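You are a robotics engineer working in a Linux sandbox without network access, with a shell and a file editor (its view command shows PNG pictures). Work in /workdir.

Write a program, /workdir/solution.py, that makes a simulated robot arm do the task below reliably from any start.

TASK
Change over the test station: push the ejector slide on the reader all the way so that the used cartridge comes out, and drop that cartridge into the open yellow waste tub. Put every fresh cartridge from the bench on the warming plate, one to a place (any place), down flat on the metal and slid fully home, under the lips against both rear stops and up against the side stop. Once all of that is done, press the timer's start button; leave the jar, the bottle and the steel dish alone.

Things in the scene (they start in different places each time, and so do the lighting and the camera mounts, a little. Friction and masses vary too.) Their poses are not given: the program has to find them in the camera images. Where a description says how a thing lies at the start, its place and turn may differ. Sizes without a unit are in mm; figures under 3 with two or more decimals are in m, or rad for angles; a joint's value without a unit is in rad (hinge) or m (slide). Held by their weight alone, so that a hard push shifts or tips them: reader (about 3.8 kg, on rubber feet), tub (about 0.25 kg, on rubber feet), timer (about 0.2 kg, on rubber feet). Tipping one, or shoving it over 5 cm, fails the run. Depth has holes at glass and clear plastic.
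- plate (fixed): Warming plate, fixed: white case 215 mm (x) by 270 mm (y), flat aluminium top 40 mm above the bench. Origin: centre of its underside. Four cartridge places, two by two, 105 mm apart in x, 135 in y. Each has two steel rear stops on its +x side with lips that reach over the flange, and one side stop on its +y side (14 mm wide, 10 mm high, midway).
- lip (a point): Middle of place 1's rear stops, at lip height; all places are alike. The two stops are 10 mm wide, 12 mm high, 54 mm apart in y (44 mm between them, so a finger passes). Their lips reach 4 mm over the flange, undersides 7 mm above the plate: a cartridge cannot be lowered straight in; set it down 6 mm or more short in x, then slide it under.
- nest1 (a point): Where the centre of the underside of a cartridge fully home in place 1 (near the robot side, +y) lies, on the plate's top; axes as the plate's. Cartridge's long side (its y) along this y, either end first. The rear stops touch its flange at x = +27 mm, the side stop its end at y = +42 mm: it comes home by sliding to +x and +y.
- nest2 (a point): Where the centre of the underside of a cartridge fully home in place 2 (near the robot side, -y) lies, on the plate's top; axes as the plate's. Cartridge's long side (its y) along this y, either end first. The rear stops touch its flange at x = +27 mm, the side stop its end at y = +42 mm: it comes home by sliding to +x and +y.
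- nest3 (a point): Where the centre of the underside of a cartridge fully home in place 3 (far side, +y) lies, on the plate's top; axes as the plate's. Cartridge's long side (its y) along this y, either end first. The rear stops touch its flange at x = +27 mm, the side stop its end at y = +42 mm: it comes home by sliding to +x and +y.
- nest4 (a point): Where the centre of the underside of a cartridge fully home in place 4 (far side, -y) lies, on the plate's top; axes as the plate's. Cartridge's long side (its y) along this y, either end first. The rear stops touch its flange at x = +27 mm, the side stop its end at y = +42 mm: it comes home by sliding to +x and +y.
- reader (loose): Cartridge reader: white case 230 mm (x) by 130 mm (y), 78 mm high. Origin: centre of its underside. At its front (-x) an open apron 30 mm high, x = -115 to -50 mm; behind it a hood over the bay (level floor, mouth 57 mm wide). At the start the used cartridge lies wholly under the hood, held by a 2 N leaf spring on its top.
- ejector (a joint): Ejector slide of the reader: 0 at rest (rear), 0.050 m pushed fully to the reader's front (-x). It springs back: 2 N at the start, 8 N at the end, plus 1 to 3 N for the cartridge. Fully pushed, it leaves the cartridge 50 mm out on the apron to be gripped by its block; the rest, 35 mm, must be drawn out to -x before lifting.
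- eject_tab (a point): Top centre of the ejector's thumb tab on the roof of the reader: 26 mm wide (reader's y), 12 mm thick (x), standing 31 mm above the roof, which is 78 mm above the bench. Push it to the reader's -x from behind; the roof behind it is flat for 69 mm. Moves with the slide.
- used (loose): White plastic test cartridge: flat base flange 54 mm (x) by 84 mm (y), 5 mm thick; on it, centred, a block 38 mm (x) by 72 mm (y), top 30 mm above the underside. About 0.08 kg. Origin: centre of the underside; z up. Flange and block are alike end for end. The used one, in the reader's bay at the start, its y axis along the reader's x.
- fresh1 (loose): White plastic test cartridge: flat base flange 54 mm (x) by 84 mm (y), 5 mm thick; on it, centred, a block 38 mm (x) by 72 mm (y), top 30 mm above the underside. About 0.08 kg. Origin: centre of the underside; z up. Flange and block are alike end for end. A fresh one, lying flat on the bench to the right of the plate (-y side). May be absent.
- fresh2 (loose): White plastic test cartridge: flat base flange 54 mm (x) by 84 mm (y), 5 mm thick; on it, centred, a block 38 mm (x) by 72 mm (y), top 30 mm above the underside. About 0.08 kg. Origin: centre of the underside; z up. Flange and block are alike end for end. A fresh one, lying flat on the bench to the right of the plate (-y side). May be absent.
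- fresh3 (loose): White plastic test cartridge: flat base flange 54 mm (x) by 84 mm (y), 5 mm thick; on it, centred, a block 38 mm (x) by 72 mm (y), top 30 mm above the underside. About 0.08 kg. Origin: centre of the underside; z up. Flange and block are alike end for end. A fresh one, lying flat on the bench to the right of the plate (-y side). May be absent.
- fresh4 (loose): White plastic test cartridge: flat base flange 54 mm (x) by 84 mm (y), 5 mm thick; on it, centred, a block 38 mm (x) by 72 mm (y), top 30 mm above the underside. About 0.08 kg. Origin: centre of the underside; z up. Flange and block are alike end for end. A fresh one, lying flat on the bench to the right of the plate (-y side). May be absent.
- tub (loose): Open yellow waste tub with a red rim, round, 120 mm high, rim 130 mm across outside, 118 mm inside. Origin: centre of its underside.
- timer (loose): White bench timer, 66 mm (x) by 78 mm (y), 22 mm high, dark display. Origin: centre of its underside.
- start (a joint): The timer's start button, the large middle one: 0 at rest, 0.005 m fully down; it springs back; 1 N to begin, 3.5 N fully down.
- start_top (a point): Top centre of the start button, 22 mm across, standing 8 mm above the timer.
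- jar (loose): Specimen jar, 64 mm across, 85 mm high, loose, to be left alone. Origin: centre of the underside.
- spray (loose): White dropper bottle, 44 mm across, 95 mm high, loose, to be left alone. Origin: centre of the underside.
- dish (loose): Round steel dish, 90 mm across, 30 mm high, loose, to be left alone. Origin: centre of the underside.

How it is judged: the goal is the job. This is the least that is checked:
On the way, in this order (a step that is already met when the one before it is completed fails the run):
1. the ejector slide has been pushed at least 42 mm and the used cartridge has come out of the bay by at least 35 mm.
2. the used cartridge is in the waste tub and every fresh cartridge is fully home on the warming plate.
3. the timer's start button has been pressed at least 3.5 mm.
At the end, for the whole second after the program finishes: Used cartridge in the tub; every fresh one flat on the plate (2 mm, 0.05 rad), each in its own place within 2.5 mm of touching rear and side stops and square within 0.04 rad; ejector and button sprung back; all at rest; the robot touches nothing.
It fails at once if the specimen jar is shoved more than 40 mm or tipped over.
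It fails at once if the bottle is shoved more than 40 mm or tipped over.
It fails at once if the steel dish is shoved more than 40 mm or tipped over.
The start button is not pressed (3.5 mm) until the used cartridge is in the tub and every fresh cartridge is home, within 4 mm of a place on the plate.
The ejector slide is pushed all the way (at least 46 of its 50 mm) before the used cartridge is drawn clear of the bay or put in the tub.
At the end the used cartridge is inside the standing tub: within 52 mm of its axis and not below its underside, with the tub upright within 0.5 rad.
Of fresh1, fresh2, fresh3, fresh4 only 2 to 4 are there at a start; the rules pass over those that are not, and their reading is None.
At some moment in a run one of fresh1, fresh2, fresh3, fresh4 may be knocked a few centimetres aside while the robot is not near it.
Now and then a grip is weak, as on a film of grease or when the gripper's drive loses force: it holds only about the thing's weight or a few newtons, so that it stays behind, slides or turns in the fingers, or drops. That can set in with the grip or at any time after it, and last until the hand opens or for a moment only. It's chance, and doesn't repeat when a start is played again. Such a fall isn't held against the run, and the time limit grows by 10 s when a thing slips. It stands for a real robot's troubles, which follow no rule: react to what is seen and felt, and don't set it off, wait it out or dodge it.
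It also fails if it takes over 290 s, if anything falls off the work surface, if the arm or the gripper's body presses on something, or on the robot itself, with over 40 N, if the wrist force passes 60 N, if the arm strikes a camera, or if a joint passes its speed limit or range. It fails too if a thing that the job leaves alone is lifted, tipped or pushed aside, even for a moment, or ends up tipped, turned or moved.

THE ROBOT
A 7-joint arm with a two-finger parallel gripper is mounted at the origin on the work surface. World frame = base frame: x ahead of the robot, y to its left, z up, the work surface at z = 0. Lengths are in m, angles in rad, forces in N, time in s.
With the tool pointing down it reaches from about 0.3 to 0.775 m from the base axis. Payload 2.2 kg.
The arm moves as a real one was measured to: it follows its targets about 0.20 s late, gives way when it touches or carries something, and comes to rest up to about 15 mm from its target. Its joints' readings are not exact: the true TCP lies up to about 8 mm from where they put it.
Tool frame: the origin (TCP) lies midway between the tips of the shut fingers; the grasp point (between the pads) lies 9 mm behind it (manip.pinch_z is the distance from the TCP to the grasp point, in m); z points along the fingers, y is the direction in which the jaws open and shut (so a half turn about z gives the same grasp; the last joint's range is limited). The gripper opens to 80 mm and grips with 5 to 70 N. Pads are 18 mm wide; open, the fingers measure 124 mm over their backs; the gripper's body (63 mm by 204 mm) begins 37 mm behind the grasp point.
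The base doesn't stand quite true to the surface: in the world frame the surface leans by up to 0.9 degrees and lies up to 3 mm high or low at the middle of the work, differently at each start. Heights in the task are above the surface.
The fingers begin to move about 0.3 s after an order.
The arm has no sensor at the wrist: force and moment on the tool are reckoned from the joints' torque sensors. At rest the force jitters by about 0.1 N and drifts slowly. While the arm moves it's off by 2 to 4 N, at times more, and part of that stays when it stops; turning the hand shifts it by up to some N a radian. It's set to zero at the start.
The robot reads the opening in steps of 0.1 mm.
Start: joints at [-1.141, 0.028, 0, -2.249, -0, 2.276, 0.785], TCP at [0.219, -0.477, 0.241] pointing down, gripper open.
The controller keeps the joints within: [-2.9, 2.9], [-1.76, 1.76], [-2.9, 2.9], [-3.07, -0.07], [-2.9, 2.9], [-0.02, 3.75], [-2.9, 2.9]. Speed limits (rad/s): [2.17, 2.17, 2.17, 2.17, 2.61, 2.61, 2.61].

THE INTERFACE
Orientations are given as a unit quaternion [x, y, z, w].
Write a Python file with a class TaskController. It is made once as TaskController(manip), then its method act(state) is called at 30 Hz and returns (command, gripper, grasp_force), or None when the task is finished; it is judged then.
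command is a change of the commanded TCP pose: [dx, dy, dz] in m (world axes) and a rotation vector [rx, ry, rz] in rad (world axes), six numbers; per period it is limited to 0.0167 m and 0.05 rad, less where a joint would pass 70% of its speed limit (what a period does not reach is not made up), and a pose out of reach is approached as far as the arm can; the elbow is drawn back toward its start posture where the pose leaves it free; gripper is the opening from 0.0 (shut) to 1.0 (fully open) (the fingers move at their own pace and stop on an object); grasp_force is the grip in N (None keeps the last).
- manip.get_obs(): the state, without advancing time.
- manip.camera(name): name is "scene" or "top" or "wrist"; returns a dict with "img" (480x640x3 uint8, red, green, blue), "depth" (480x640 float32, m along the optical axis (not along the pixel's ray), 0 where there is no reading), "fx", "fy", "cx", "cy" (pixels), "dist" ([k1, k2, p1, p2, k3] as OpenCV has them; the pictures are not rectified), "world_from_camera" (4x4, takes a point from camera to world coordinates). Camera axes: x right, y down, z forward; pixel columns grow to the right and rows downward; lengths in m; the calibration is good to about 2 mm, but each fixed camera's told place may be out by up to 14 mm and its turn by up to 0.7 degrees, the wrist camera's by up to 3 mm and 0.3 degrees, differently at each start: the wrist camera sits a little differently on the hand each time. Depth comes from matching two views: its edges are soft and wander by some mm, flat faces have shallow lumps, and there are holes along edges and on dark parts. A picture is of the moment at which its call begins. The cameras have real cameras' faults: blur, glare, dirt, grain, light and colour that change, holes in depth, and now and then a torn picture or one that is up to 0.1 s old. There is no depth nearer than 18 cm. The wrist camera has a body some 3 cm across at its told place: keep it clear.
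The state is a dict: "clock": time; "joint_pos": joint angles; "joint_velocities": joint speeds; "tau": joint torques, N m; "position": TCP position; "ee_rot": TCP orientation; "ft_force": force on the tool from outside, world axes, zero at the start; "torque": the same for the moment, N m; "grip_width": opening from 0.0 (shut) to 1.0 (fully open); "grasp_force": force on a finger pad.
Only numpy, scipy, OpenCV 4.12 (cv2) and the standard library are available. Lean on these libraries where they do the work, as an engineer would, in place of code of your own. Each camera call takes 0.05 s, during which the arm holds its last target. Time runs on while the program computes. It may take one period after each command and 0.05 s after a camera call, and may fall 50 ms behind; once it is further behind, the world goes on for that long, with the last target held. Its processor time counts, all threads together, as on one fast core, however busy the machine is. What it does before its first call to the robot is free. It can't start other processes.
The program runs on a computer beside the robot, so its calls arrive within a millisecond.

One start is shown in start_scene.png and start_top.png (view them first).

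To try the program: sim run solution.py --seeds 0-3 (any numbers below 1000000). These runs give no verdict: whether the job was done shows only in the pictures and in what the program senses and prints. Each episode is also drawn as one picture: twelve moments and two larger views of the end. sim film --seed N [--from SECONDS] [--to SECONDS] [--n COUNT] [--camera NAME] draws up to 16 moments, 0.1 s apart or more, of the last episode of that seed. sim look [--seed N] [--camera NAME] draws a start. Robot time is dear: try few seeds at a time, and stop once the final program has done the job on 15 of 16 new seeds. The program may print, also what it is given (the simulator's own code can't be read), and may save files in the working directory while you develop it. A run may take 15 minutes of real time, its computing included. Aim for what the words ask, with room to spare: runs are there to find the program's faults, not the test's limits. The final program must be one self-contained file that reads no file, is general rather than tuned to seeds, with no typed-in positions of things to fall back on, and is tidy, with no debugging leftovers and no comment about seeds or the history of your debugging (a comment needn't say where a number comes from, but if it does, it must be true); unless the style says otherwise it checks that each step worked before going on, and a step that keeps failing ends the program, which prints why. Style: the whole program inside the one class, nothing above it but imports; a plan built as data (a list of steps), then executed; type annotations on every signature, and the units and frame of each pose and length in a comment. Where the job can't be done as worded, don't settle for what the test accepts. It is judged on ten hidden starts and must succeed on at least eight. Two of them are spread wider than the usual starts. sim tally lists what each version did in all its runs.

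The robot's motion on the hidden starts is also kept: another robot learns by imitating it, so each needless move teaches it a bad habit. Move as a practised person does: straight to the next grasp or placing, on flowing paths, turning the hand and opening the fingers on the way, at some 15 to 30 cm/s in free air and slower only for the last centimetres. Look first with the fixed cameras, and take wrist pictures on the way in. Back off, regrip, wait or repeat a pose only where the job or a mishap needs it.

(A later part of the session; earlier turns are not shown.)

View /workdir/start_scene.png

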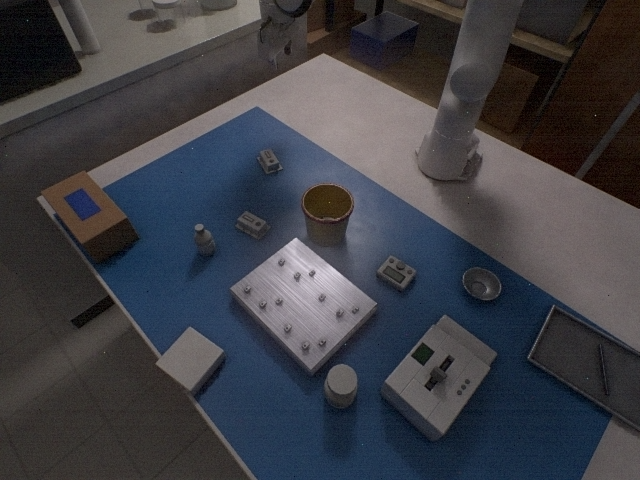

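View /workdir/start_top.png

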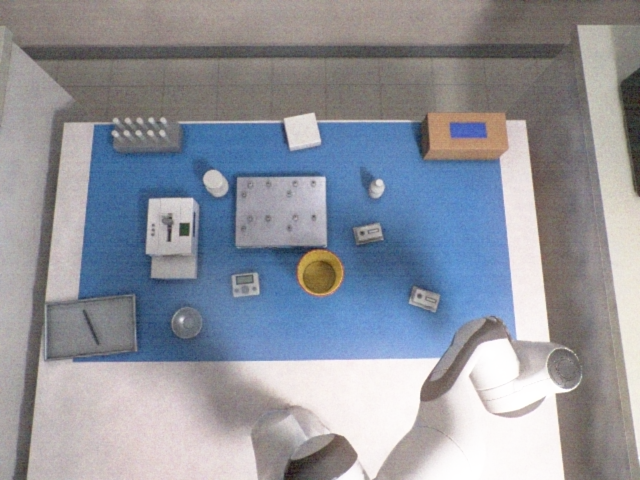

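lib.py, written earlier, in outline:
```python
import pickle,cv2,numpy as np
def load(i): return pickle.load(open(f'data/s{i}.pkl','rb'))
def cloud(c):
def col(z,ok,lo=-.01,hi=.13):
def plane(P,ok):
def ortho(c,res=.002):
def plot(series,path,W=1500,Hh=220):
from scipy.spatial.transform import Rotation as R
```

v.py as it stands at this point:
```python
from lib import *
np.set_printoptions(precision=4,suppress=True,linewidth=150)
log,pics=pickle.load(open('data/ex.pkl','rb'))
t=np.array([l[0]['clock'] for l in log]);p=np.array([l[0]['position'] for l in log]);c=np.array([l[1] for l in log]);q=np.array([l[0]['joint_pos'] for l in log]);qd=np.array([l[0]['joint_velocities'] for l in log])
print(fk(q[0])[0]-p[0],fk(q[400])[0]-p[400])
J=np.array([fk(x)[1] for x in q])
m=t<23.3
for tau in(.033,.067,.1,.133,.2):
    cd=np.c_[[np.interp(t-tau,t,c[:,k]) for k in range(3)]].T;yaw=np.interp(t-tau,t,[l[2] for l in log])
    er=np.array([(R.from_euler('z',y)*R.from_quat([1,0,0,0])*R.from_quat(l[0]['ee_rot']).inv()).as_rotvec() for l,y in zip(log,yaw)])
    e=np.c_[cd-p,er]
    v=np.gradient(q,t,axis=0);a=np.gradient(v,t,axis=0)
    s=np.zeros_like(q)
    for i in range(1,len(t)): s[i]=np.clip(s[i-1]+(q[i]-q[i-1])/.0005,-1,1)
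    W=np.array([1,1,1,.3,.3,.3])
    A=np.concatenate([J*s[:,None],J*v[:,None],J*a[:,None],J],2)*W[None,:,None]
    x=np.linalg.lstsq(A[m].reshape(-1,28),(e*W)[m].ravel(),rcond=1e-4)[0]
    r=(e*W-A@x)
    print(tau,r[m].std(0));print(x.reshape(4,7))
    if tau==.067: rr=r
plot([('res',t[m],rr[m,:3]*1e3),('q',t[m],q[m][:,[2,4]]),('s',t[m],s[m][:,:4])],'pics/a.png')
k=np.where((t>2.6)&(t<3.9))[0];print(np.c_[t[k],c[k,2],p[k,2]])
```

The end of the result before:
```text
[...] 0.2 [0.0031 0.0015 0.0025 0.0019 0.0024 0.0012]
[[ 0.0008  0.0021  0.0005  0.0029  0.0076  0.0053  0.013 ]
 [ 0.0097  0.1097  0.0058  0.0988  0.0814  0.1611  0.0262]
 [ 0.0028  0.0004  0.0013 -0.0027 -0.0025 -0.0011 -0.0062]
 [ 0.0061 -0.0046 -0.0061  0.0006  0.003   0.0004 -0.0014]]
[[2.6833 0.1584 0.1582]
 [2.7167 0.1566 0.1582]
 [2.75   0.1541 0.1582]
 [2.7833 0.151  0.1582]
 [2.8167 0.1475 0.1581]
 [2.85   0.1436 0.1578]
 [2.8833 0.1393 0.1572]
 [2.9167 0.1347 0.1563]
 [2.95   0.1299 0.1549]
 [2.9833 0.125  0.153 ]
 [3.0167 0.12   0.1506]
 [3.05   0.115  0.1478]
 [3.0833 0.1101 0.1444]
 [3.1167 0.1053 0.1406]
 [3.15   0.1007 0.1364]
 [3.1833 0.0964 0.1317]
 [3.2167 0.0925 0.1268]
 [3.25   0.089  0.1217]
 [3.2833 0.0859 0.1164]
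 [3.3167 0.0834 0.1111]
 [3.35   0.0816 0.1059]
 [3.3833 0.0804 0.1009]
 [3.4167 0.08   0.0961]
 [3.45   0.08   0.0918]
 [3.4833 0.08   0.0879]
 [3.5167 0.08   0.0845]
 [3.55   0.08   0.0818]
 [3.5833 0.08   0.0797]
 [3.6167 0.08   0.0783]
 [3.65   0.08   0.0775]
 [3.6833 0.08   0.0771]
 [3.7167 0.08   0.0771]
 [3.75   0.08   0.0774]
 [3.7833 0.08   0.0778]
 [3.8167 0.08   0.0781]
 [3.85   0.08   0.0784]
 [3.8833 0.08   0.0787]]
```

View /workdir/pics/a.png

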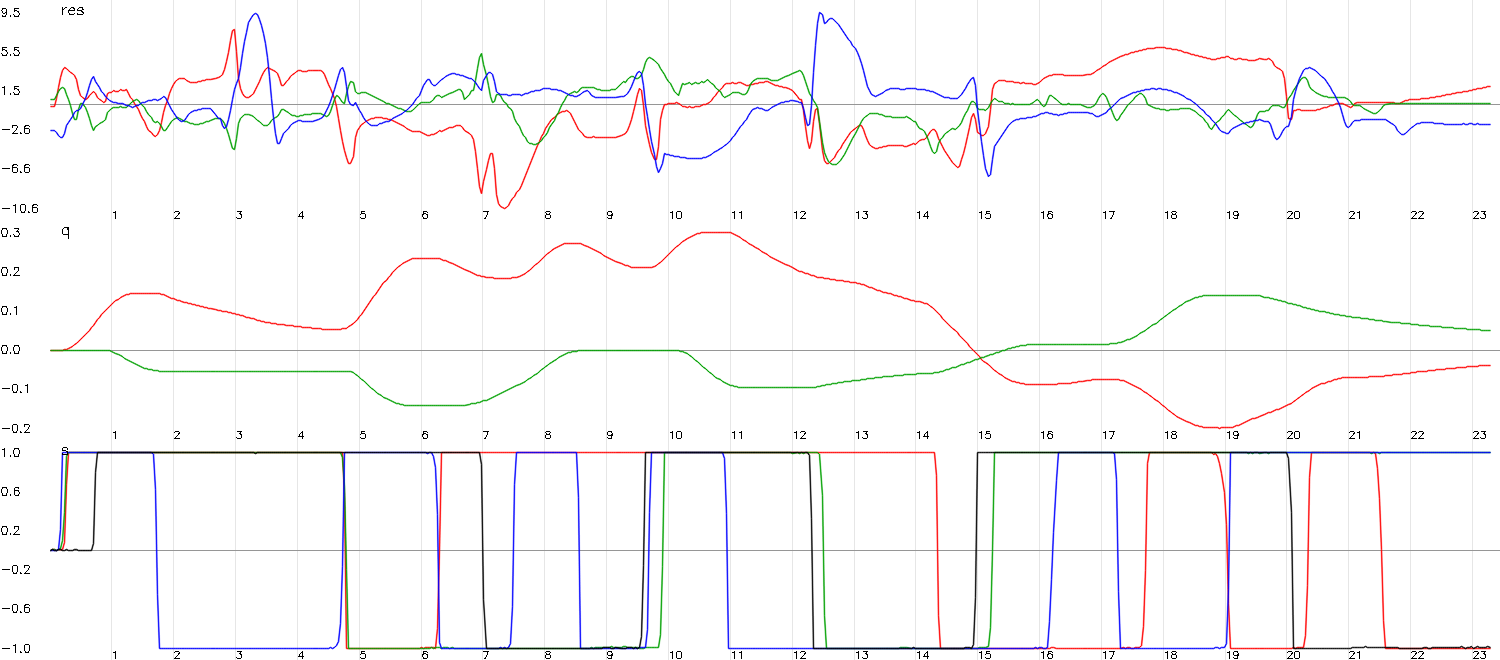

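```bash
cd /workdir; cat > v.py <<'E'
from lib import *
np.set_printoptions(precision=4,suppress=True,linewidth=150)
def feat(c):
    m=cv2.medianBlur((c['depth']==0).astype(np.uint8),5)
    top=[];
    for a,b in((170,300),(360,490)):
        w=m[290:400,a:b].sum(1); top.append(290+np.argmax(w>=18))
    v=int(np.mean(top))
    rows=m[v+8:v+40]
    L=330-np.argmax(rows[:,330::-1],1);Rr=330+np.argmax(rows[:,330:],1)
    L=L.mean()+.5;Rr=Rr.mean()-.5
    cols=np.r_[int(L)-32:int(L)-8,int(Rr)+8:int(Rr)+32]
    vt=(290+np.argmax(m[290:400,cols],0)).mean()-.5
    return np.array([(L+Rr)/2,Rr-L,vt])
A=[]
for i in range(16):
    f=np.array([feat(c) for c in load(i)['wrist']]);print(i,f.mean(0),f.std(0));A.append(f.mean(0))
print(np.mean(A,0),np.std(A,0))
log,pics=pickle.load(open('data/ex.pkl','rb'))
c=pics[0][2];st=pics[0][1];Rt=R.from_quat(st['ee_rot']).as_matrix();T=c['world_from_camera']
for x,z in((.009,0),(.0085,-.001),(0,0),(0,-.009),(-.009,0)):
  o=[]
  for y in(-.04,.04):
    p=T[:3,:3].T@(st['position']+Rt@[x,y,z]-T[:3,3]);o.append([c['fx']*p[0]/p[2]+c['cx'],c['fy']*p[1]/p[2]+c['cy']])
  o=np.array(o);print(x,z,o.mean(0),o[1,0]-o[0,0])
for n,st,c,_ in pics:
    P,ok=cloud(c);pl=plane(P,ok);print(n,feat(c) if n!='plate3' else '',pl,pl@[.55,0,1],pl@np.r_[st['position'][:2],1])
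    h=P[...,2]-P[...,0]*pl[0]-P[...,1]*pl[1]-pl[2]
    def blobs(lo,hi,amin):
        m=cv2.morphologyEx(cv2.medianBlur((ok&(h>lo)&(h<hi)).astype(np.uint8),3),cv2.MORPH_OPEN,np.ones((5,5)))
        k,l,s,_=cv2.connectedComponentsWithStats(m);out=[]
        for j in range(1,k):
            if s[j,4]>amin:
                q=(l==j)&ok&(h>lo)&(h<hi);r=cv2.minAreaRect((P[q][:,:2]*1000).astype(np.float32));out.append((np.r_[r[0],r[1],r[2],np.median(h[q])*1000]))
        return out
    if n in('cart','cart0'): print(np.array(blobs(.026,.034,600)).round(1))
    if n=='timer': print(np.array(blobs(.018,.026,1500)+blobs(.027,.034,200)).round(1))
    if n=='reader': print(np.array(blobs(.073,.083,3000)+blobs(.104,.114,200)+blobs(.026,.034,1500)).round(1))
    if n=='plate':
        pb=max(blobs(.036,.044,10000),key=lambda b:b[2]);print(pb);a=np.radians((pb[4]+45)%90-45);Rm=np.array([[np.cos(a),np.sin(a)],[-np.sin(a),np.cos(a)]])
        for b in blobs(.047,.056,60): print((Rm@(b[:2]-pb[:2])).round(1),b[2:].round(1))
E
python3 v.py
```

```text
0 [328.8438 182.4583 332.1458] [0.1449 0.4857 0.1035]
1 [321.526  182.8646 330.6597] [0.1723 0.0642 0.1534]
2 [326.8438 180.6875 332.0833] [0.0442 0.0884 0.017 ]
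3 [326.3177 179.2188 321.9583] [0.1479 0.1993 0.045 ]
4 [327.0469 183.6771 328.5833] [0.071  0.3065 0.1768]
5 [328.375  180.8125 320.3958] [0.2005 0.0675 0.0589]
6 [323.8021 183.5417 330.0347] [0.1665 0.319  0.1543]
7 [328.5365 186.0104 331.0347] [0.1543 0.4637 0.0196]
8 [324.7135 182.9896 328.3403] [0.0642 0.2811 0.2479]
9 [328.9375 183.1458 329.1389] [0.0383 0.181  0.2479]
10 [328.3333 179.5208 331.0486] [0.1522 0.1881 0.1787]
11 [322.026  179.9896 329.2431] [0.0642 0.332  0.1385]
12 [325.9531 186.3438 327.9514] [0.092  0.4177 0.108 ]
13 [329.8125 184.     329.8958] [0.0996 0.276  0.0851]
14 [320.1094 185.2812 329.0556] [0.0996 0.6255 0.0597]
15 [328.0417 182.75   331.1736] [0.1585 0.3135 0.1787]
[326.2012 182.7057 328.9214] [2.8635 2.1185 3.1859]
0.009 0 [326.4433 324.2172] 188.67985227843798
0.0085 -0.001 [326.5153 326.9202] 189.8953375331995
0 0 [326.1072 342.056 ] 183.21914173982074
0 -0.009 [326.9348 359.0619] 197.0969199590844
-0.009 0 [325.79   358.8912] 178.06562471877476
cart [329.1562 182.875  332.2917] [ 0.0172 -0.0073 -0.0043] 0.005109265178800711 0.007496876200079188
[[ 461.3 -394.9   38.1   71.8   26.1   29.5]
 [ 557.  -344.6   37.3   71.6    4.5   29.6]
 [ 574.  -198.5   37.5   73.6   15.7   29.4]
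 [ 459.9 -193.1   75.6   38.5   88.4   29.5]
 [ 589.  -126.8   10.6  174.8   85.    30.5]]
cartlow [329.125 113.5   289.5  ] [ 0.0179 -0.0044 -0.0042] 0.005653302410539841 0.007032554381101617
cart0 [329.2656 182.8438 332.5208] [ 0.0128 -0.0039 -0.0009] 0.00614273976978463 0.007469826755117625
[[ 582.9 -125.     7.1  167.9   85.2   30.7]
 [ 575.1 -198.2   37.7   73.9   15.1   29.4]
 [ 557.6 -344.8   38.5   70.3    4.4   29.6]
 [ 461.6 -395.6   40.7   70.8   27.3   29.4]
 [ 460.4 -193.9   74.1   40.5   88.6   29.5]]
timer [328.9688 182.5625 332.4375] [0.0177 0.005  0.0012] 0.0109977208360093 0.008899530117884748
[[ 448.8  -39.    75.4   64.    81.7   22. ]
 [ 468.9 -187.1   74.    37.4   87.8   29.5]
 [ 432.9  -36.4   20.1   19.9    2.6   29.5]]
reader [329.4219 182.7812 332.0833] [ 0.02    0.0156 -0.003 ] 0.007999816278841578 0.012933494410588355
[[581.9 311.7 166.2 129.    1.5  77.6]
 [590.3 311.8  11.1  25.    2.9 108.3]
 [473.5 146.1   8.   49.8  11.1 110.7]
 [424.4  81.5  50.8  10.5   5.  109.5]
 [360.2 151.8  40.9   9.7  79.2 109.5]
 [633.4 149.7   6.  187.8  85.7  30.9]
 [454.8 309.   34.2 126.2   1.6  29.8]]
reader2 [329.0625 182.4375 332.3333] [ 0.0169  0.0188 -0.0014] 0.007839946824375348 0.01238625029790672
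plate [328.9375 182.625  332.1875] [ 0.018   0.0044 -0.0009] 0.00902907420865198 0.010222224653475605
[626.0725   9.2441 267.0749 211.5267  85.8114  39.4168]
[ 115.5 -231.9] [34.9 11.8 20.5 51.4]
[79.5 91.4] [12.6 13.4 89.4 51.2]
[79.6 37.4] [11.  14.2 89.1 51.2]
[ 79.4 -43.8] [10.2 13.9 89.5 51.3]
[ 79.  -98.1] [11.8 14.6 86.  51.3]
[ 49.7 110. ] [ 8.9 13.7 85.8 49.4]
[ 49.8 -24.9] [12.5  7.5  1.5 49.4]
[-65.  228.4] [166.    6.9   1.6  51.7]
[-25.7  92. ] [12.2 15.6 82.3 51. ]
[-25.4  37.4] [10.9 16.1 87.7 51. ]
[-25.3 -43.6] [14.9 10.4  0.1 50.9]
[-26.  -97.3] [11.2 16.1 89.7 50.7]
[-55.  110.9] [ 9.4 13.8 87.7 49.1]
[-54.5 -23.7] [13.1  5.8  0.9 49.1]
[-191.3   61.8] [28.7  3.5 37.9 51.2]
plate2 [329.2656 183.6562 332.5208] [ 0.0218 -0.0009 -0.0049] 0.007095247414098017 0.009638721706264479
plate3  [ 0.0227  0.0051 -0.0051] 0.007395096034714479 0.009643653790889318
```

```bash
cd /workdir; cat > solution.py <<'E'
import itertools
from collections import deque
from typing import Any, Callable, Generator, NamedTuple, Optional, Sequence

import cv2
import numpy as np
from scipy.optimize import least_squares
from scipy.spatial.transform import Rotation


class TaskController:
    """Changes over the test station: eject, discard, load the plate, start the timer.

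    Units are m, rad, s and N throughout. Frames:
      world  the robot's base frame, as its joint readings have it.
      bench  x and y as the top camera saw them at the start, z the height above the bench. Each
             wrist sighting ties it to the world frame anew, which cancels the arm's errors nearby.
      tool   origin at the TCP, z along the fingers, y the way the jaws move.
    A "frame" is a 4x4 transform; a thing's frame has the origin and axes of the task description.
    A "pose" is the hand's [x, y, z, tilt about x, tilt about y, yaw]; zero tilt points straight down.
    Frames and poses are in the bench frame unless noted. Steps are generators: one yield per period.
    """

    Script = Generator[None, None, Any]

    class Mishap(Exception):
        """A step did not have the effect it should have had."""

    class Step(NamedTuple):
        name: str
        run: Callable[[], Generator]
        tries: int

    class Face(NamedTuple):
        """A level rectangle on a thing, in that thing's frame (m)."""
        x: float       # centre
        length: float  # along x
        width: float   # along y
        height: float
        drop: float    # how far below the face its outline is traced

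    class View(NamedTuple):
        """A depth picture as heights above the bench."""
        height: np.ndarray      # per pixel (m), NaN where there is no reading
        projection: np.ndarray  # 3x4, bench point (m) to pixel
        eye: np.ndarray         # camera position, bench frame (m)
        level: np.ndarray       # the bench in the world frame (m): z = level . (x, y, 1)

    class Grip(NamedTuple):
        hand: np.ndarray  # tool frame in the cartridge's frame
        width: float      # of the block between the pads (m)
        opening: float    # of the jaws on the way in (m)
        cost: float       # handicap against the plainest grip, as metres of travel

    # Things, each in its own frame (m).
    PLATE = Face(0.0, 0.215, 0.270, 0.040, 0.014)
    ROOF = Face(0.0325, 0.165, 0.130, 0.078, 0.020)
    APRON = Face(-0.0825, 0.065, 0.130, 0.030, 0.012)
    TAB = Face(0.040, 0.012, 0.026, 0.109, 0.012)
    TIMER = Face(0.0, 0.066, 0.078, 0.022, 0.010)
    BLOCK = Face(0.0, 0.038, 0.072, 0.030, 0.011)
    FLANGE = Face(0.0, 0.054, 0.084, 0.005, 0.002)
    PLACES = ((-0.055, 0.0645), (-0.055, -0.0705), (0.050, 0.0645), (0.050, -0.0705))  # plate frame
    STOPS = ((0.030, 0.027), (0.030, -0.027), (0.0, 0.046))  # centres, from a place's centre
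    STOP = Face(0.0, 0.014, 0.010, 0.012, 0.005)
    STROKE = 0.050      # of the ejector
    EJECTED_X = -0.058  # centre of the used cartridge after a full stroke, reader frame
    BUTTON_X, BUTTON_RADIUS, BUTTON_TOP, BUTTON_TRAVEL = -0.017, 0.011, 0.030, 0.005
    TUB_RADIUS, TUB_HEIGHT = 0.065, 0.120

    # The hand.
    MAX_OPENING = 0.080  # m
    GRIP_FORCE = 40.0    # N
    GRIP_HEIGHT = 0.015  # TCP above a held cartridge's underside (m)
    LOOK_RANGE = 0.095   # TCP above a face for the wrist camera to read its depth (m)
    FINGERTIPS = (326.3, 329.0, 182.7)  # open tips with a true camera mount: column, row, gap (pixels)

    # Motion.
    PERIOD = 1 / 30  # s
    LAG = 0.22       # of the arm behind its target (s)
    SMOOTHING = 10   # periods over which a route is averaged, which rounds its corners
    CRUISE, APPROACH, CREEP = 0.26, 0.15, 0.04  # m/s
    TURN_RATE = 1.2  # rad/s
    GAIN_P, GAIN_I = 0.7, 4.0  # on the tracking error (1, 1/s)
    BUMP_FORCE = 16.0          # sudden force that stops a free move (N)
    SET_DOWN = (-0.013, -0.007)  # where a cartridge is set down, from its place, plate axes (m)

    # Obstacle map, bench frame (m): rows run along x, columns along y.
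    MAP_ORIGIN, MAP_SHAPE, CELL = (0.15, -0.62), (185, 300), 0.004
    PATH_MARGIN = 0.020
    WANTED_CLEARANCE = 0.020

    def __init__(self, manip: Any) -> None:
        self.manip = manip
        self.plan = [
            self.Step("survey the bench", self._survey, 3),
            self.Step("push the ejector", self._eject, 3),
            self.Step("drop the used cartridge in the tub", self._discard, 5),
            self.Step("load the warming plate", self._load_plate, 8),
            self.Step("press the start button", self._start_timer, 3),
        ]
        self.script = self._execute()
        self.grips = self._list_grips()

        self.level = np.zeros(3)  # the bench in the world frame (m): z = level . (x, y, 1)
        self.shift = np.zeros(2)  # world x, y minus bench x, y (m)
        self.mount = np.zeros(3)  # correction of the wrist camera's told place, camera axes (m)
        self.fixed_shift: dict[str, np.ndarray] = {}  # as self.shift, for each fixed camera
        self.plate = self.reader = self.timer = self.tub = np.eye(4)  # frames
        self.fixtures = np.zeros(self.MAP_SHAPE, np.float32)  # heights of all but cartridges (m)
        self.loose: list[np.ndarray] = []       # frames of the fresh cartridges still to be placed
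        self.filled: list[int] = []             # places that hold a cartridge
        self.used: Optional[np.ndarray] = None  # frame of the used cartridge, once it is out
        self.lost: Optional[np.ndarray] = None  # x, y where a cartridge went astray, bench frame (m)
        self.held: Optional[TaskController.Grip] = None

        self.state: dict = {}
        self.opening = self.MAX_OPENING  # ordered (m)
        self.force = np.zeros(3)         # on the tool, world axes (N)
        self.tare = np.zeros(3)          # slow average of the force: its reading without contact (N)
        self.in_contact = False          # freezes the tare and lifts the bump guard
        self.route: deque = deque()      # (pose, speed in m/s) still to be passed
        self.carrot = np.zeros(6)        # pose that runs along the route
        self.recent: deque = deque(maxlen=self.SMOOTHING)  # carrots, world frame
        self.history: deque = deque(maxlen=20)             # (time, smoothed carrot), world frame
        self.track: deque = deque(maxlen=6)                # latest measured poses, world frame
        self.target = np.zeros(6)        # commanded pose, world frame
        self.trim = np.zeros(6)          # feedback added to the smoothed carrot, world frame
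        self.error = np.zeros(6)         # tracking error in the last period, world frame
        self.pushes: list[tuple[np.ndarray, float]] = []  # (direction, N) under force control

    def act(self, state: dict) -> Optional[tuple[np.ndarray, float, float]]:
        self._sense(state)
        try:
            next(self.script)
        except StopIteration:
            return None
        return self._servo(), self.opening / self.MAX_OPENING, self.GRIP_FORCE

    # ------------------------------------------------------------------ the steps

    def _execute(self) -> Script:
        """Runs the plan. A step that fails is tried again; one that keeps failing ends the run."""
        for step in self.plan:
            for attempt in range(1, step.tries + 1):
                try:
                    yield from step.run()
                    break
                except self.Mishap as mishap:
                    print(f"{self.state['clock']:.1f} s, {step.name}, try {attempt}: {mishap}")
                    yield from self._back_off()
            else:
                print(f"Giving up: could not {step.name} in {step.tries} tries.")
                return
        print(f"Done: used cartridge in the tub, {len(self.filled)} fresh ones home, timer started.")

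    def _survey(self) -> Script:
        """Finds everything with the fixed cameras, and calibrates the wrist camera."""
        self._calibrate_wrist()
        turns = np.radians(np.arange(-42, 43, 6))
        plates = {}
        for name in ("top", "scene"):
            view = self._view(name, np.zeros(2))
            plates[name] = self._trace(view, self._find([view], self.PLATE, turns, "plate"), self.PLATE)
            if plates[name] is None:
                raise self.Mishap(f"the {name} camera does not show the plate's outline")
        self.plate = plates["top"]
        self.fixed_shift = {name: (plate - self.plate)[:2, 3] for name, plate in plates.items()}
        self.shift = self.fixed_shift["scene"] / 2
        views = self._fixed_views()
        self.level = np.mean([view.level for view in views], axis=0)
        self.reader = self._refine(views, self._find(views, self.ROOF, turns, "reader"), self.ROOF)
        self.tub = self._find_tub(views)
        self.timer = self._refine(views, self._find(views, self.TIMER, turns, "timer"), self.TIMER)
        self.loose = self._bench_cartridges(views)
        if not self.loose:
            raise self.Mishap("no fresh cartridge is to be seen")
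        self.fixtures = self._map_fixtures(views)
        yield

    def _eject(self) -> Script:
        """Pushes the tab to its end stop with the shut fingers and sees the cartridge come out."""
        start_x = self.TAB.x + 0.026  # TCP in the reader's frame (m), as is every x below
        touch_x = self.TAB.x + self.TAB.length / 2 + 0.010
        push_z = self.ROOF.height + 0.013

        def finger(x: float, z: float) -> np.ndarray:
            return self._pose(self.reader @ self._frame(x, 0, z) @ self._pointing_down())

        self.opening = 0.0
        seen = yield from self._approach(
            finger(start_x, self.ROOF.height + self.LOOK_RANGE + 0.01),
            lambda view: self._trace(view, self.reader, self.ROOF, reach=0.028), "the reader")
        self.reader = self._register(self.reader, seen)
        self._go((finger(start_x, push_z + 0.03), self.APPROACH), (finger(start_x, push_z), 0.10))
        yield from self._until(lambda: self._hand()[2] < push_z + 0.012)

        self.in_contact = True
        end_x = touch_x - self.STROKE
        self._go((finger(end_x + 0.008, push_z), 0.07), (finger(end_x - 0.014, push_z), 0.025))
        forward = -self.reader[:3, 0]

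        def at_stop() -> bool:
            near = self._within(self.reader, self._hand())[0] < end_x + 0.008
            force = self._resistance(forward)
            return force > 19 or (near and force > 11 and self._speed(forward) < 0.004)

        stopped = yield from self._until(at_stop, 4.0)
        reached_x = self._within(self.reader, self._hand())[0]
        self._halt()
        if not stopped or reached_x > end_x + 0.006:
            raise self.Mishap(f"the slide went {1000 * (touch_x - reached_x):.0f} mm, not to its stop")

        self._go((finger(reached_x + 0.012, self.TAB.height + 0.022), 0.12))
        yield from self._until(lambda: self._hand()[2] > self.TAB.height + 0.002)
        self.in_contact = False
        self.used = self.reader @ self._frame(self.EJECTED_X, 0, self.APRON.height, np.pi / 2)
        grip = self._bay_grip()
        self.opening = grip.opening
        seen = yield from self._approach(self._hover(self.used, grip), self._see_ejected,
                                         "the used cartridge out on the apron", direct=True)
        self.used = self._register(self.used, seen)

    def _discard(self) -> Script:
        """Draws the used cartridge out of the bay, drops it in the tub and sees it lie there."""
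        if self.lost is not None:
            self.used = yield from self._recover()
        if self.used is None:
            return
        offset = self._within(self.reader, self.used[:3, 3])
        if abs(offset[1]) < 0.012 and -0.098 < offset[0] < 0 and abs(offset[2] - self.APRON.height) < 0.005:
            along = self.used[:3, 1] @ self.reader[:3, 0]
            self.used = self.used @ self._frame(yaw=np.pi if along > 0 else 0)
            grip = self._bay_grip()
            yield from self._grasp(self.used, grip)
            drawn = self._hand()
            drawn[:3] += self.reader[:3, 0] * (-0.104 - offset[0]) + [0, 0, 0.001]
            self._go((drawn, 0.09))
            yield from self._until(lambda: np.linalg.norm((self._hand() - drawn)[:2]) < 0.012)
        else:
            grip = self._best_grip(self.used)
            yield from self._grasp(self.used, grip)
        self.used = None

        release = self._pose(self._hand_over(self.tub, self.TUB_HEIGHT - 0.012, grip))
        self._travel(release + [0, 0, 0.035, 0, 0, 0])
        self._go((release, 0.10))
        yield from self._until(lambda: np.linalg.norm((self._hand() - release)[:3]) < 0.012)
        self.held, self.lost = None, self.tub[:2, 3]
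        self.opening = grip.opening
        yield from self._until(lambda: self._width() > grip.opening - 0.004, 1.5)
        self._go((release + [0, 0, 0.045, 0, 0, 0], self.APPROACH))
        yield from self._until(lambda: self._hand()[2] > release[2] + 0.012)
        for _ in range(6):
            if self._tub_holds_cartridge(self._view("wrist", self.shift)):
                self.lost = None
                return
            yield
        raise self.Mishap("the used cartridge is not to be seen in the tub")

    def _load_plate(self) -> Script:
        """Places cartridges until the fixed cameras show none on the bench and all on the plate."""
        if self.lost is not None:
            found = yield from self._recover()
            if found is None:
                raise self.Mishap("a fresh cartridge has fallen into the tub")
            yield from self._load(found)
        while self.loose:
            cartridge = yield from self._next_cartridge()
            self.loose = [other for other in self.loose if other is not cartridge]
            self.lost = cartridge[:2, 3]
            grip, _ = self._best_job(cartridge)
            self.opening = grip.opening
            seen = yield from self._approach(
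                self._hover(cartridge, grip), lambda view: self._see_cartridge(view, cartridge),
                "the fresh cartridge")
            yield from self._load(self._register(cartridge, seen, gate=0.012))

    def _load(self, cartridge: np.ndarray) -> Script:
        """Grips the cartridge under the hand, seats it in a place and sees that it is home."""
        grip, place = self._best_job(cartridge)
        started = self._started_place(cartridge)
        yield from self._grasp(cartridge, grip)
        if started is None:
            if self._on_plate(cartridge):
                self._go((self.carrot - np.r_[0.006 * self.plate[:3, 0], 0, 0, 0], self.CREEP))
            hover = self._pose(self._set_down(place, cartridge) @ grip.hand)
            hover[2] = self.PLATE.height + self.LOOK_RANGE
            seen = yield from self._approach(
                hover, lambda view: self._trace(view, self.plate, self.PLATE), "the plate")
            self.plate = self._register(self.plate, seen)
            yield from self._touch_down(self._pose(self._set_down(place, cartridge) @ grip.hand))
        yield from self._slide_home()
        self.held, self.lost = None, self._place(place)[:2, 3]
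        self.opening = min(grip.width + 0.016, self.MAX_OPENING)
        yield from self._let_go(grip.width + 0.003)
        yield from self._check_home(place)
        self.filled.append(place)
        self.lost = None

    def _start_timer(self) -> Script:
        """Presses the button to its stop with the shut fingers, then lifts the hand clear."""
        button = self.timer @ self._frame(self.BUTTON_X, 0, self.BUTTON_TOP)
        obstacles = self._obstacles()
        room = self._room(obstacles)
        hands = [self._pose(button @ self._frame(yaw=yaw) @ self._pointing_down())
                 for yaw in np.radians(np.arange(0, 360, 15))]
        press = min(hands, key=lambda pose: 0.03 * abs(pose[5] - self.carrot[5])
                    + self._crowding(room, self._matrix(pose), self._hand_points(None)))
        self.opening = 0.0
        seen = yield from self._approach(press + [0, 0, self.LOOK_RANGE + 0.01, 0, 0, 0],
                                         self._see_button, "the start button")
        self._register(button, seen)
        self._go((press + [0, 0, 0.010, 0, 0, 0], self.APPROACH), (press - [0, 0, 0.014, 0, 0, 0], 0.03))
        down = np.array([0.0, 0.0, -1.0])
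        yield from self._until(lambda: self._hand()[2] < press[2] + 0.008)
        self.in_contact = True
        yield from self._until(lambda: self._resistance(down) > 4.0, 2.0)
        bottomed = yield from self._push([(down, 7.0)])
        depth = press[2] - self._hand()[2]
        if not bottomed or not self.BUTTON_TRAVEL - 0.0025 < depth < self.BUTTON_TRAVEL + 0.004:
            raise self.Mishap(f"the button was not felt to bottom out ({1000 * depth:.1f} mm down)")
        self._halt()
        self._go((press + [0, 0, 0.07, 0, 0, 0], self.APPROACH))
        yield from self._until(lambda: self._hand()[2] > press[2] + 0.062)

    # ------------------------------------------------------------------ handling

    def _approach(self, hover: np.ndarray, see: Callable[[View], Optional[np.ndarray]], what: str,
                  direct: bool = False) -> Script:
        """Heads for the pose `hover`, taking wrist pictures on the way in until two agree.

        Returns the frame that `see` found in them. Agreement weeds out stale and torn pictures.
        """
        above = hover + [0, 0, 0.025, 0, 0, 0]
        if direct:
            self._go((above, self.CRUISE))
        else:
            self._travel(above)
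        self._go((hover, 0.06))

        def in_sight() -> bool:
            gap = self._hand() - hover
            return np.linalg.norm(gap[:2]) < 0.03 and -0.008 < gap[2] < 0.06 and abs(gap[5]) < 0.25

        yield from self._until(in_sight)
        sightings = []
        for _ in range(12):
            view = self._view("wrist", self.shift)
            frame = see(view)
            if frame is not None:
                spot = (self._world_from_bench(view.level, self.shift) @ frame)[:3, 3]
                if any(np.linalg.norm(spot - earlier) < 0.002 for earlier in sightings):
                    self.level = view.level
                    return frame
                sightings.append(spot)
            yield
            self._guard()
        raise self.Mishap(f"the wrist camera does not show {what}")

    def _grasp(self, cartridge: np.ndarray, grip: Grip) -> Script:
        """Comes down on the cartridge from above and closes the jaws on its block."""
        hand = cartridge @ grip.hand
        pose = self._pose(hand)
        back = np.r_[-hand[:3, 2], 0, 0, 0]
        self.lost, self.opening = cartridge[:2, 3], grip.opening
        self._go((pose + 0.065 * back, self.APPROACH), (pose + 0.024 * back, self.APPROACH))
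        slack = min((grip.opening - grip.width) / 5, 0.004)

        def lined_up() -> bool:
            gap = self._within(hand, self._hand())
            return (not self.route and abs(gap[1]) < slack and abs(gap[0]) < 0.006
                    and abs(self._hand()[5] - pose[5]) < 0.05 and self._width() > grip.opening - 0.003)

        yield from self._until(lined_up, 4.0)
        self._go((pose, 0.06))
        yield from self._until(lambda: -self._within(hand, self._hand())[2] < 0.024)
        self.in_contact = True
        yield from self._until(lambda: self._resistance(hand[:3, 2]) > 7
                               or -self._within(hand, self._hand())[2] < 0.006, 2.0)
        if -self._within(hand, self._hand())[2] >= 0.006:
            raise self.Mishap("a finger came down on something")
        self.opening = 0.0
        yield from self._until(lambda: self._width() < grip.width - 0.005 or (
            self._width() < grip.width + 0.002 and self.state["grasp_force"] > self.GRIP_FORCE / 2), 1.2)
        if abs(self._width() - grip.width) > 0.003:
            self.held = grip
            raise self.Mishap(f"the jaws closed to {1000 * self._width():.0f} mm, not on the block")
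        self.held, self.in_contact = grip, False

    def _touch_down(self, pose: np.ndarray) -> Script:
        """Lowers the held cartridge until it rests on the plate, where the hand should be at `pose`."""
        down = np.array([0.0, 0.0, -1.0])
        self._go((pose + [0, 0, 0.012, 0, 0, 0], self.APPROACH), (pose - [0, 0, 0.010, 0, 0, 0], self.CREEP))
        yield from self._until(lambda: self._hand()[2] < pose[2] + 0.016)
        self.in_contact = True
        if not (yield from self._until(lambda: self._resistance(down) > 3.0, 2.0)):
            raise self.Mishap("the cartridge did not meet the plate")
        if self._hand()[2] > pose[2] + 0.0045:
            yield from self._push([(down, 5.0)])
            if self._hand()[2] > pose[2] + 0.0045:
                raise self.Mishap("the cartridge is not flat on the plate")

    def _slide_home(self) -> Script:
        """Keeps the held cartridge down and slides it against the side stop and the rear stops."""
        self.in_contact = True
        down, rear, side = np.array([0.0, 0.0, -1.0]), self.plate[:3, 0], self.plate[:3, 1]
        if not (yield from self._push([(down, 3.5), (rear, 9.0), (side, 8.0)], travel=0.030)):
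            raise self.Mishap("the cartridge met no stop")

    def _let_go(self, width: float) -> Script:
        """Eases off the stops while the jaws open to `width` (m), so that the hand does not jump."""
        self.pushes = [(direction, 1.5) for direction, _ in self.pushes]
        yield from self._until(lambda: self._width() > width - 0.0025, 1.0)
        self._hold_here()
        yield from self._until(lambda: self._width() > width, 1.0)

    def _check_home(self, place: int) -> Script:
        """Rises off the cartridge towards the next job, measuring it against the plate on the way."""
        look_height = self.PLATE.height + self.BLOCK.height + self.LOOK_RANGE
        clear, top = self.carrot.copy(), self.carrot.copy()
        onward = np.mean([thing[:2, 3] for thing in self.loose or [self.timer]], axis=0) - top[:2]
        clear[2] += 0.04
        top[:3] = *(top[:2] + 0.035 * onward / np.linalg.norm(onward)), look_height + 0.02
        self._go((clear, self.APPROACH), (top, self.CRUISE))
        yield from self._until(lambda: self._hand()[2] > clear[2] - 0.015)
        self.in_contact = False
        yield from self._until(lambda: self._hand()[2] > look_height - 0.012)
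        verdict = "cannot be seen in its place"
        for _ in range(6):
            view = self._view("wrist", self.shift)
            plate = self._trace(view, self.plate, self.PLATE, reach=0.025)
            if plate is not None:
                home = plate @ np.linalg.inv(self.plate) @ self._place(place)
                seen = self._trace(view, home, self.BLOCK)
                if seen is not None:
                    x, y, _ = self._within(home, seen[:3, 3])
                    turn = self._yaw(np.linalg.inv(home) @ seen)
                    rise = self._unevenness(view, seen, self.BLOCK)
                    if max(abs(x), abs(y), rise) < 0.0018 and abs(turn) < 0.03:
                        return
                    verdict = (f"is off by x {1000 * x:.1f} mm, y {1000 * y:.1f} mm, "
                               f"z {1000 * rise:.1f} mm, {turn:.3f} rad")
            yield
        raise self.Mishap(f"the cartridge {verdict}")

    def _back_off(self) -> Script:
        """After a mishap: stops, lets go and raises the hand until the wrist camera can look."""
        self._halt()
        self.in_contact = True
        if self.held is not None:
            self.lost, self.opening, self.held = self._hand()[:2], self.held.opening, None
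            yield from self._until(lambda: self._width() > self.opening - 0.004, 1.5)
        raised = self.carrot.copy()
        raised[2] = max(raised[2], 0.17)
        self._go((raised, self.APPROACH))
        yield from self._until(lambda: self._hand()[2] > raised[2] - 0.01, 3.0)
        self.in_contact = False

    def _recover(self) -> Script:
        raise self.Mishap("no recovery")
        yield

    # ------------------------------------------------------------------ choosing grips and places

    def _list_grips(self) -> list[Grip]:
        """Grips across the block or end to end, upright or leaning, central or towards an end."""
        grips = []
        for quarter, lean, along in itertools.product(range(4), (0, -0.2, 0.2), (0, -0.018, 0.018)):
            across = quarter % 2 == 1
            if across or along == 0:
                hand = (self._frame(0, along, self.GRIP_HEIGHT, quarter * np.pi / 2)
                        @ self._matrix(np.array([0, 0, 0, 0, lean, 0])))
                width = self.BLOCK.length if across else self.BLOCK.width
                cost = (0 if across else 0.25) + 0.8 * abs(lean) + 10 * abs(along)
                grips.append(self.Grip(hand, width, min(width + 0.024, self.MAX_OPENING), cost))
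        return grips

    def _bay_grip(self) -> Grip:
        """Across the end of the block that sticks out of the bay, the cartridge's +y end."""
        hand = self._frame(0, 0.013, self.GRIP_HEIGHT, -np.pi / 2) @ self._pointing_down()
        return self.Grip(hand, self.BLOCK.length, self.BLOCK.length + 0.024, 0.0)

    def _pick_costs(self, room: np.ndarray, cartridge: np.ndarray) -> np.ndarray:
        """Cost of taking the cartridge with each grip, as metres of travel."""
        costs = []
        for grip in self.grips:
            hand = cartridge @ grip.hand
            costs.append(grip.cost + 0.05 * abs(self._pose(hand)[5] - self.carrot[5])
                         + self._crowding(room, hand, self._hand_points(grip.opening)))
        return np.array(costs)

    def _job_costs(self, cartridges: Sequence[np.ndarray]) -> tuple[np.ndarray, list[int]]:
        """Costs (m) by cartridge, free place and grip; and the list of free places."""
        free = [place for place in range(len(self.PLACES)) if place not in self.filled]
        room = self._room(self._obstacles([]))
        body = self._hand_points(None)
        placing = {}
        costs = np.zeros((len(cartridges), len(free), len(self.grips)))
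        for i, cartridge in enumerate(cartridges):
            others = [other for other in cartridges if other is not cartridge]
            picking = self._pick_costs(self._room(self._obstacles(others)), cartridge)
            for j, place in enumerate(free):
                goal = self._set_down(place, cartridge)
                key = (place, goal[0, 0] > 0)
                if key not in placing:
                    placing[key] = np.array([self._crowding(room, goal @ grip.hand, body) for grip in self.grips])
                costs[i, j] = picking + placing[key] + np.linalg.norm((goal - cartridge)[:2, 3])
        return costs, free

    def _best_job(self, cartridge: np.ndarray) -> tuple[Grip, int]:
        """The grip and place for this cartridge that also leave good places for the others."""
        costs, free = self._job_costs([cartridge] + self.loose)
        if len(costs) > len(free):
            raise self.Mishap("there are more cartridges than places")
        cheapest = costs.min(axis=2)
        started = self._started_place(cartridge)
        orders = [order for order in itertools.permutations(range(len(free)), len(costs))
                  if started in (None, free[order[0]])]
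        first = min(orders, key=lambda order: cheapest[range(len(costs)), order].sum())[0]
        return self.grips[int(costs[0, first].argmin())], free[first]

    def _next_cartridge(self) -> Script:
        """The nearest of the loose cartridges."""
        yield
        return min(self.loose, key=lambda cartridge: np.linalg.norm(cartridge[:2, 3] - self.carrot[:2]))

    def _best_grip(self, cartridge: np.ndarray) -> Grip:
        return self.grips[int(self._pick_costs(self._room(self._obstacles()), cartridge).argmin())]

    def _place(self, place: int) -> np.ndarray:
        """Frame of a cartridge that is home in the place."""
        return self.plate @ self._frame(*self.PLACES[place], self.PLATE.height)

    def _set_down(self, place: int, cartridge: np.ndarray) -> np.ndarray:
        """Frame in which to set the cartridge down short of the place, the nearer end first."""
        flipped = cartridge[:3, 0] @ self.plate[:3, 0] < 0
        return self._place(place) @ self._frame(*self.SET_DOWN, 0, np.pi * flipped)

    def _on_plate(self, cartridge: np.ndarray) -> bool:
        return abs(cartridge[2, 3] - self.PLATE.height) < 0.003 and cartridge[2, 2] > 0.998

    def _started_place(self, cartridge: np.ndarray) -> Optional[int]:
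        """The free place, if any, into which the cartridge can be slid from where it lies."""
        for place in range(len(self.PLACES)):
            x, y, _ = self._within(self._place(place), cartridge[:3, 3])
            if (place not in self.filled and self._on_plate(cartridge) and -0.022 < x < 0.003
                    and -0.015 < y < 0.003 and abs(cartridge[:3, 0] @ self.plate[:3, 1]) < 0.2):
                return place
        return None

    def _hover(self, cartridge: np.ndarray, grip: Grip) -> np.ndarray:
        """Pose above the grip from which the wrist camera reads the block's top."""
        rise = self.BLOCK.height - self.GRIP_HEIGHT + self.LOOK_RANGE
        return self._pose(cartridge @ grip.hand @ self._frame(z=-rise))

    def _hand_over(self, thing: np.ndarray, z: float, grip: Grip) -> np.ndarray:
        """Tool frame that holds the cartridge, turned as it is now, z (m) above the thing's origin."""
        yaw = self._yaw(self._matrix(self.carrot) @ np.linalg.inv(grip.hand))
        return self._frame(*thing[:2, 3], z, yaw) @ grip.hand

    # ------------------------------------------------------------------ obstacles

    def _map_fixtures(self, views: Sequence[View]) -> np.ndarray:
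        """Height map (m) of all but the cartridges: known things by their shapes, the rest as seen."""
        heights = np.zeros(self.MAP_SHAPE, np.float32)
        for view in views:
            filled = np.nan_to_num(view.height)
            smooth = cv2.morphologyEx(filled, cv2.MORPH_GRADIENT, np.ones((3, 3))) < 0.025
            points = self._points(view, smooth & (filled > 0.012) & (filled < 0.14))
            np.maximum.at(heights, self._cells(points), points[:, 2])
        heights = cv2.morphologyEx(heights, cv2.MORPH_CLOSE, np.ones((3, 3)))
        heights[self._reachless()] = 0
        shapes = [(self.plate, self.PLATE), (self.timer, self.TIMER), (self.reader, self.APRON),
                  (self.reader, self.ROOF), (self.reader, self.TAB)]
        shapes += [(self._place(place) @ self._frame(*stop), self.STOP)
                   for place in range(len(self.PLACES)) for stop in self.STOPS]
        for frame, face in shapes + [(cartridge, self.BLOCK) for cartridge in self.loose]:
            self._stamp(heights, frame, face._replace(length=face.length + 0.03, width=face.width + 0.03), 0.0)
        centre = tuple(int(index) for index in self._cells(self.tub[:3, 3])[::-1])
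        cv2.circle(heights, centre, round((self.TUB_RADIUS + 0.02) / self.CELL), 0.0, -1)
        for frame, face in shapes:
            self._stamp(heights, frame, face, frame[2, 3] + face.height)
        cv2.circle(heights, centre, round(self.TUB_RADIUS / self.CELL), self.TUB_HEIGHT, -1)
        return heights

    def _reachless(self) -> np.ndarray:
        """Mask of the map's border, where points from beyond the map pile up."""
        return np.pad(np.zeros(np.subtract(self.MAP_SHAPE, 4), bool), 2, constant_values=True)

    def _obstacles(self, loose: Optional[Sequence[np.ndarray]] = None) -> np.ndarray:
        """Height map (m) with the placed cartridges and the given loose ones (by default all)."""
        heights = self.fixtures.copy()
        for frame in [self._place(place) for place in self.filled] + list(self.loose if loose is None else loose):
            self._stamp(heights, frame, self.BLOCK, frame[2, 3] + self.BLOCK.height)
        return heights

    def _stamp(self, heights: np.ndarray, frame: np.ndarray, face: Face, value: float) -> None:
        corners = np.array([(face.x + x * face.length / 2, y * face.width / 2, 0, 1)
                            for x, y in ((1, 1), (1, -1), (-1, -1), (-1, 1))]) @ frame.T
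        cv2.fillConvexPoly(heights, np.column_stack(self._cells(corners)[::-1]).astype(np.int32), value)

    def _cells(self, points: np.ndarray) -> tuple[np.ndarray, np.ndarray]:
        """Map rows and columns of bench points (m)."""
        index = np.rint((points[..., :2] - self.MAP_ORIGIN) / self.CELL).astype(int)
        return np.clip(index[..., 0], 0, self.MAP_SHAPE[0] - 1), np.clip(index[..., 1], 0, self.MAP_SHAPE[1] - 1)

    def _room(self, heights: np.ndarray) -> list[np.ndarray]:
        """The height map (m) with its obstacles widened by 0, 1, 2... cells."""
        return [self._widen(heights, cells * self.CELL) for cells in range(round(self.WANTED_CLEARANCE / self.CELL) + 1)]

    def _widen(self, heights: np.ndarray, margin: float) -> np.ndarray:
        size = 2 * round(margin / self.CELL) + 1
        return cv2.dilate(heights, cv2.getStructuringElement(cv2.MORPH_ELLIPSE, (size, size)))

    def _crowding(self, room: Sequence[np.ndarray], hand: np.ndarray, outline: np.ndarray) -> float:
        """Cost (m of travel) of the tool frame `hand` for want of room, sideways or in the last joint."""
        points = outline @ hand[:3, :3].T + hand[:3, 3]
        cells = self._cells(points)
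        hits = [np.count_nonzero(heights[cells] > points[:, 2] - 0.005) for heights in room]
        last_joint = np.arctan2(hand[1, 3], hand[0, 3]) + np.pi / 4 - self._yaw(hand)
        return (0.12 * np.count_nonzero(hits) ** 2 + 0.2 * hits[0]
                + 50.0 * (np.cos(last_joint) < np.cos(2.65)))

    def _hand_points(self, opening: Optional[float]) -> np.ndarray:
        """Points (m, tool frame) on the undersides of body, camera, wrist and, given an opening, fingers."""
        patches = [(-0.0315, 0.0315, -0.102, 0.102, -0.046), (0.03, 0.10, -0.021, 0.011, -0.077),
                   (-0.045, 0.045, -0.045, 0.045, -0.105)]
        if opening is not None:
            for side, (thickness, z) in itertools.product((-1, 1), ((0.012, 0.0), (0.022, -0.018))):
                patches.append((-0.010, 0.010, side * opening / 2, side * (opening / 2 + thickness), z))
        return np.vstack([self._patch(*patch) for patch in patches])

    @staticmethod
    @functools.lru_cache(maxsize=None)
    def _patch(x0: float, x1: float, y0: float, y1: float, z: float) -> np.ndarray:
        """Points at most 12 mm apart over a rectangle at height z (m)."""
        xs, ys = (np.linspace(a, b, int(abs(b - a) / 0.012) + 2) for a, b in ((x0, x1), (y0, y1)))
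        return np.array([(x, y, z) for x in xs for y in ys])

    def _travel(self, goal: np.ndarray) -> None:
        """Routes the hand to the pose `goal` on the lowest arch that clears everything.

        With a cartridge in hand a bend round something tall is preferred to a climb over it.
        """
        start = self.route[-1][0] if self.route else self.carrot
        outline = self._hand_points(self.MAX_OPENING if self.held is None else self.held.width)
        if self.held is not None:
            half_x, half_y = self.FLANGE.length / 2, self.FLANGE.width / 2
            underside = self._patch(-half_x, half_x, -half_y, half_y, 0.0)
            outline = np.vstack([outline, (underside - self.held.hand[:3, 3]) @ self.held.hand[:3, :3]])
        heights = self._widen(self._obstacles(), self.PATH_MARGIN) + self.PATH_MARGIN
        share = np.linspace(0, 1, 21)
        line = start + np.outer(share, goal - start)
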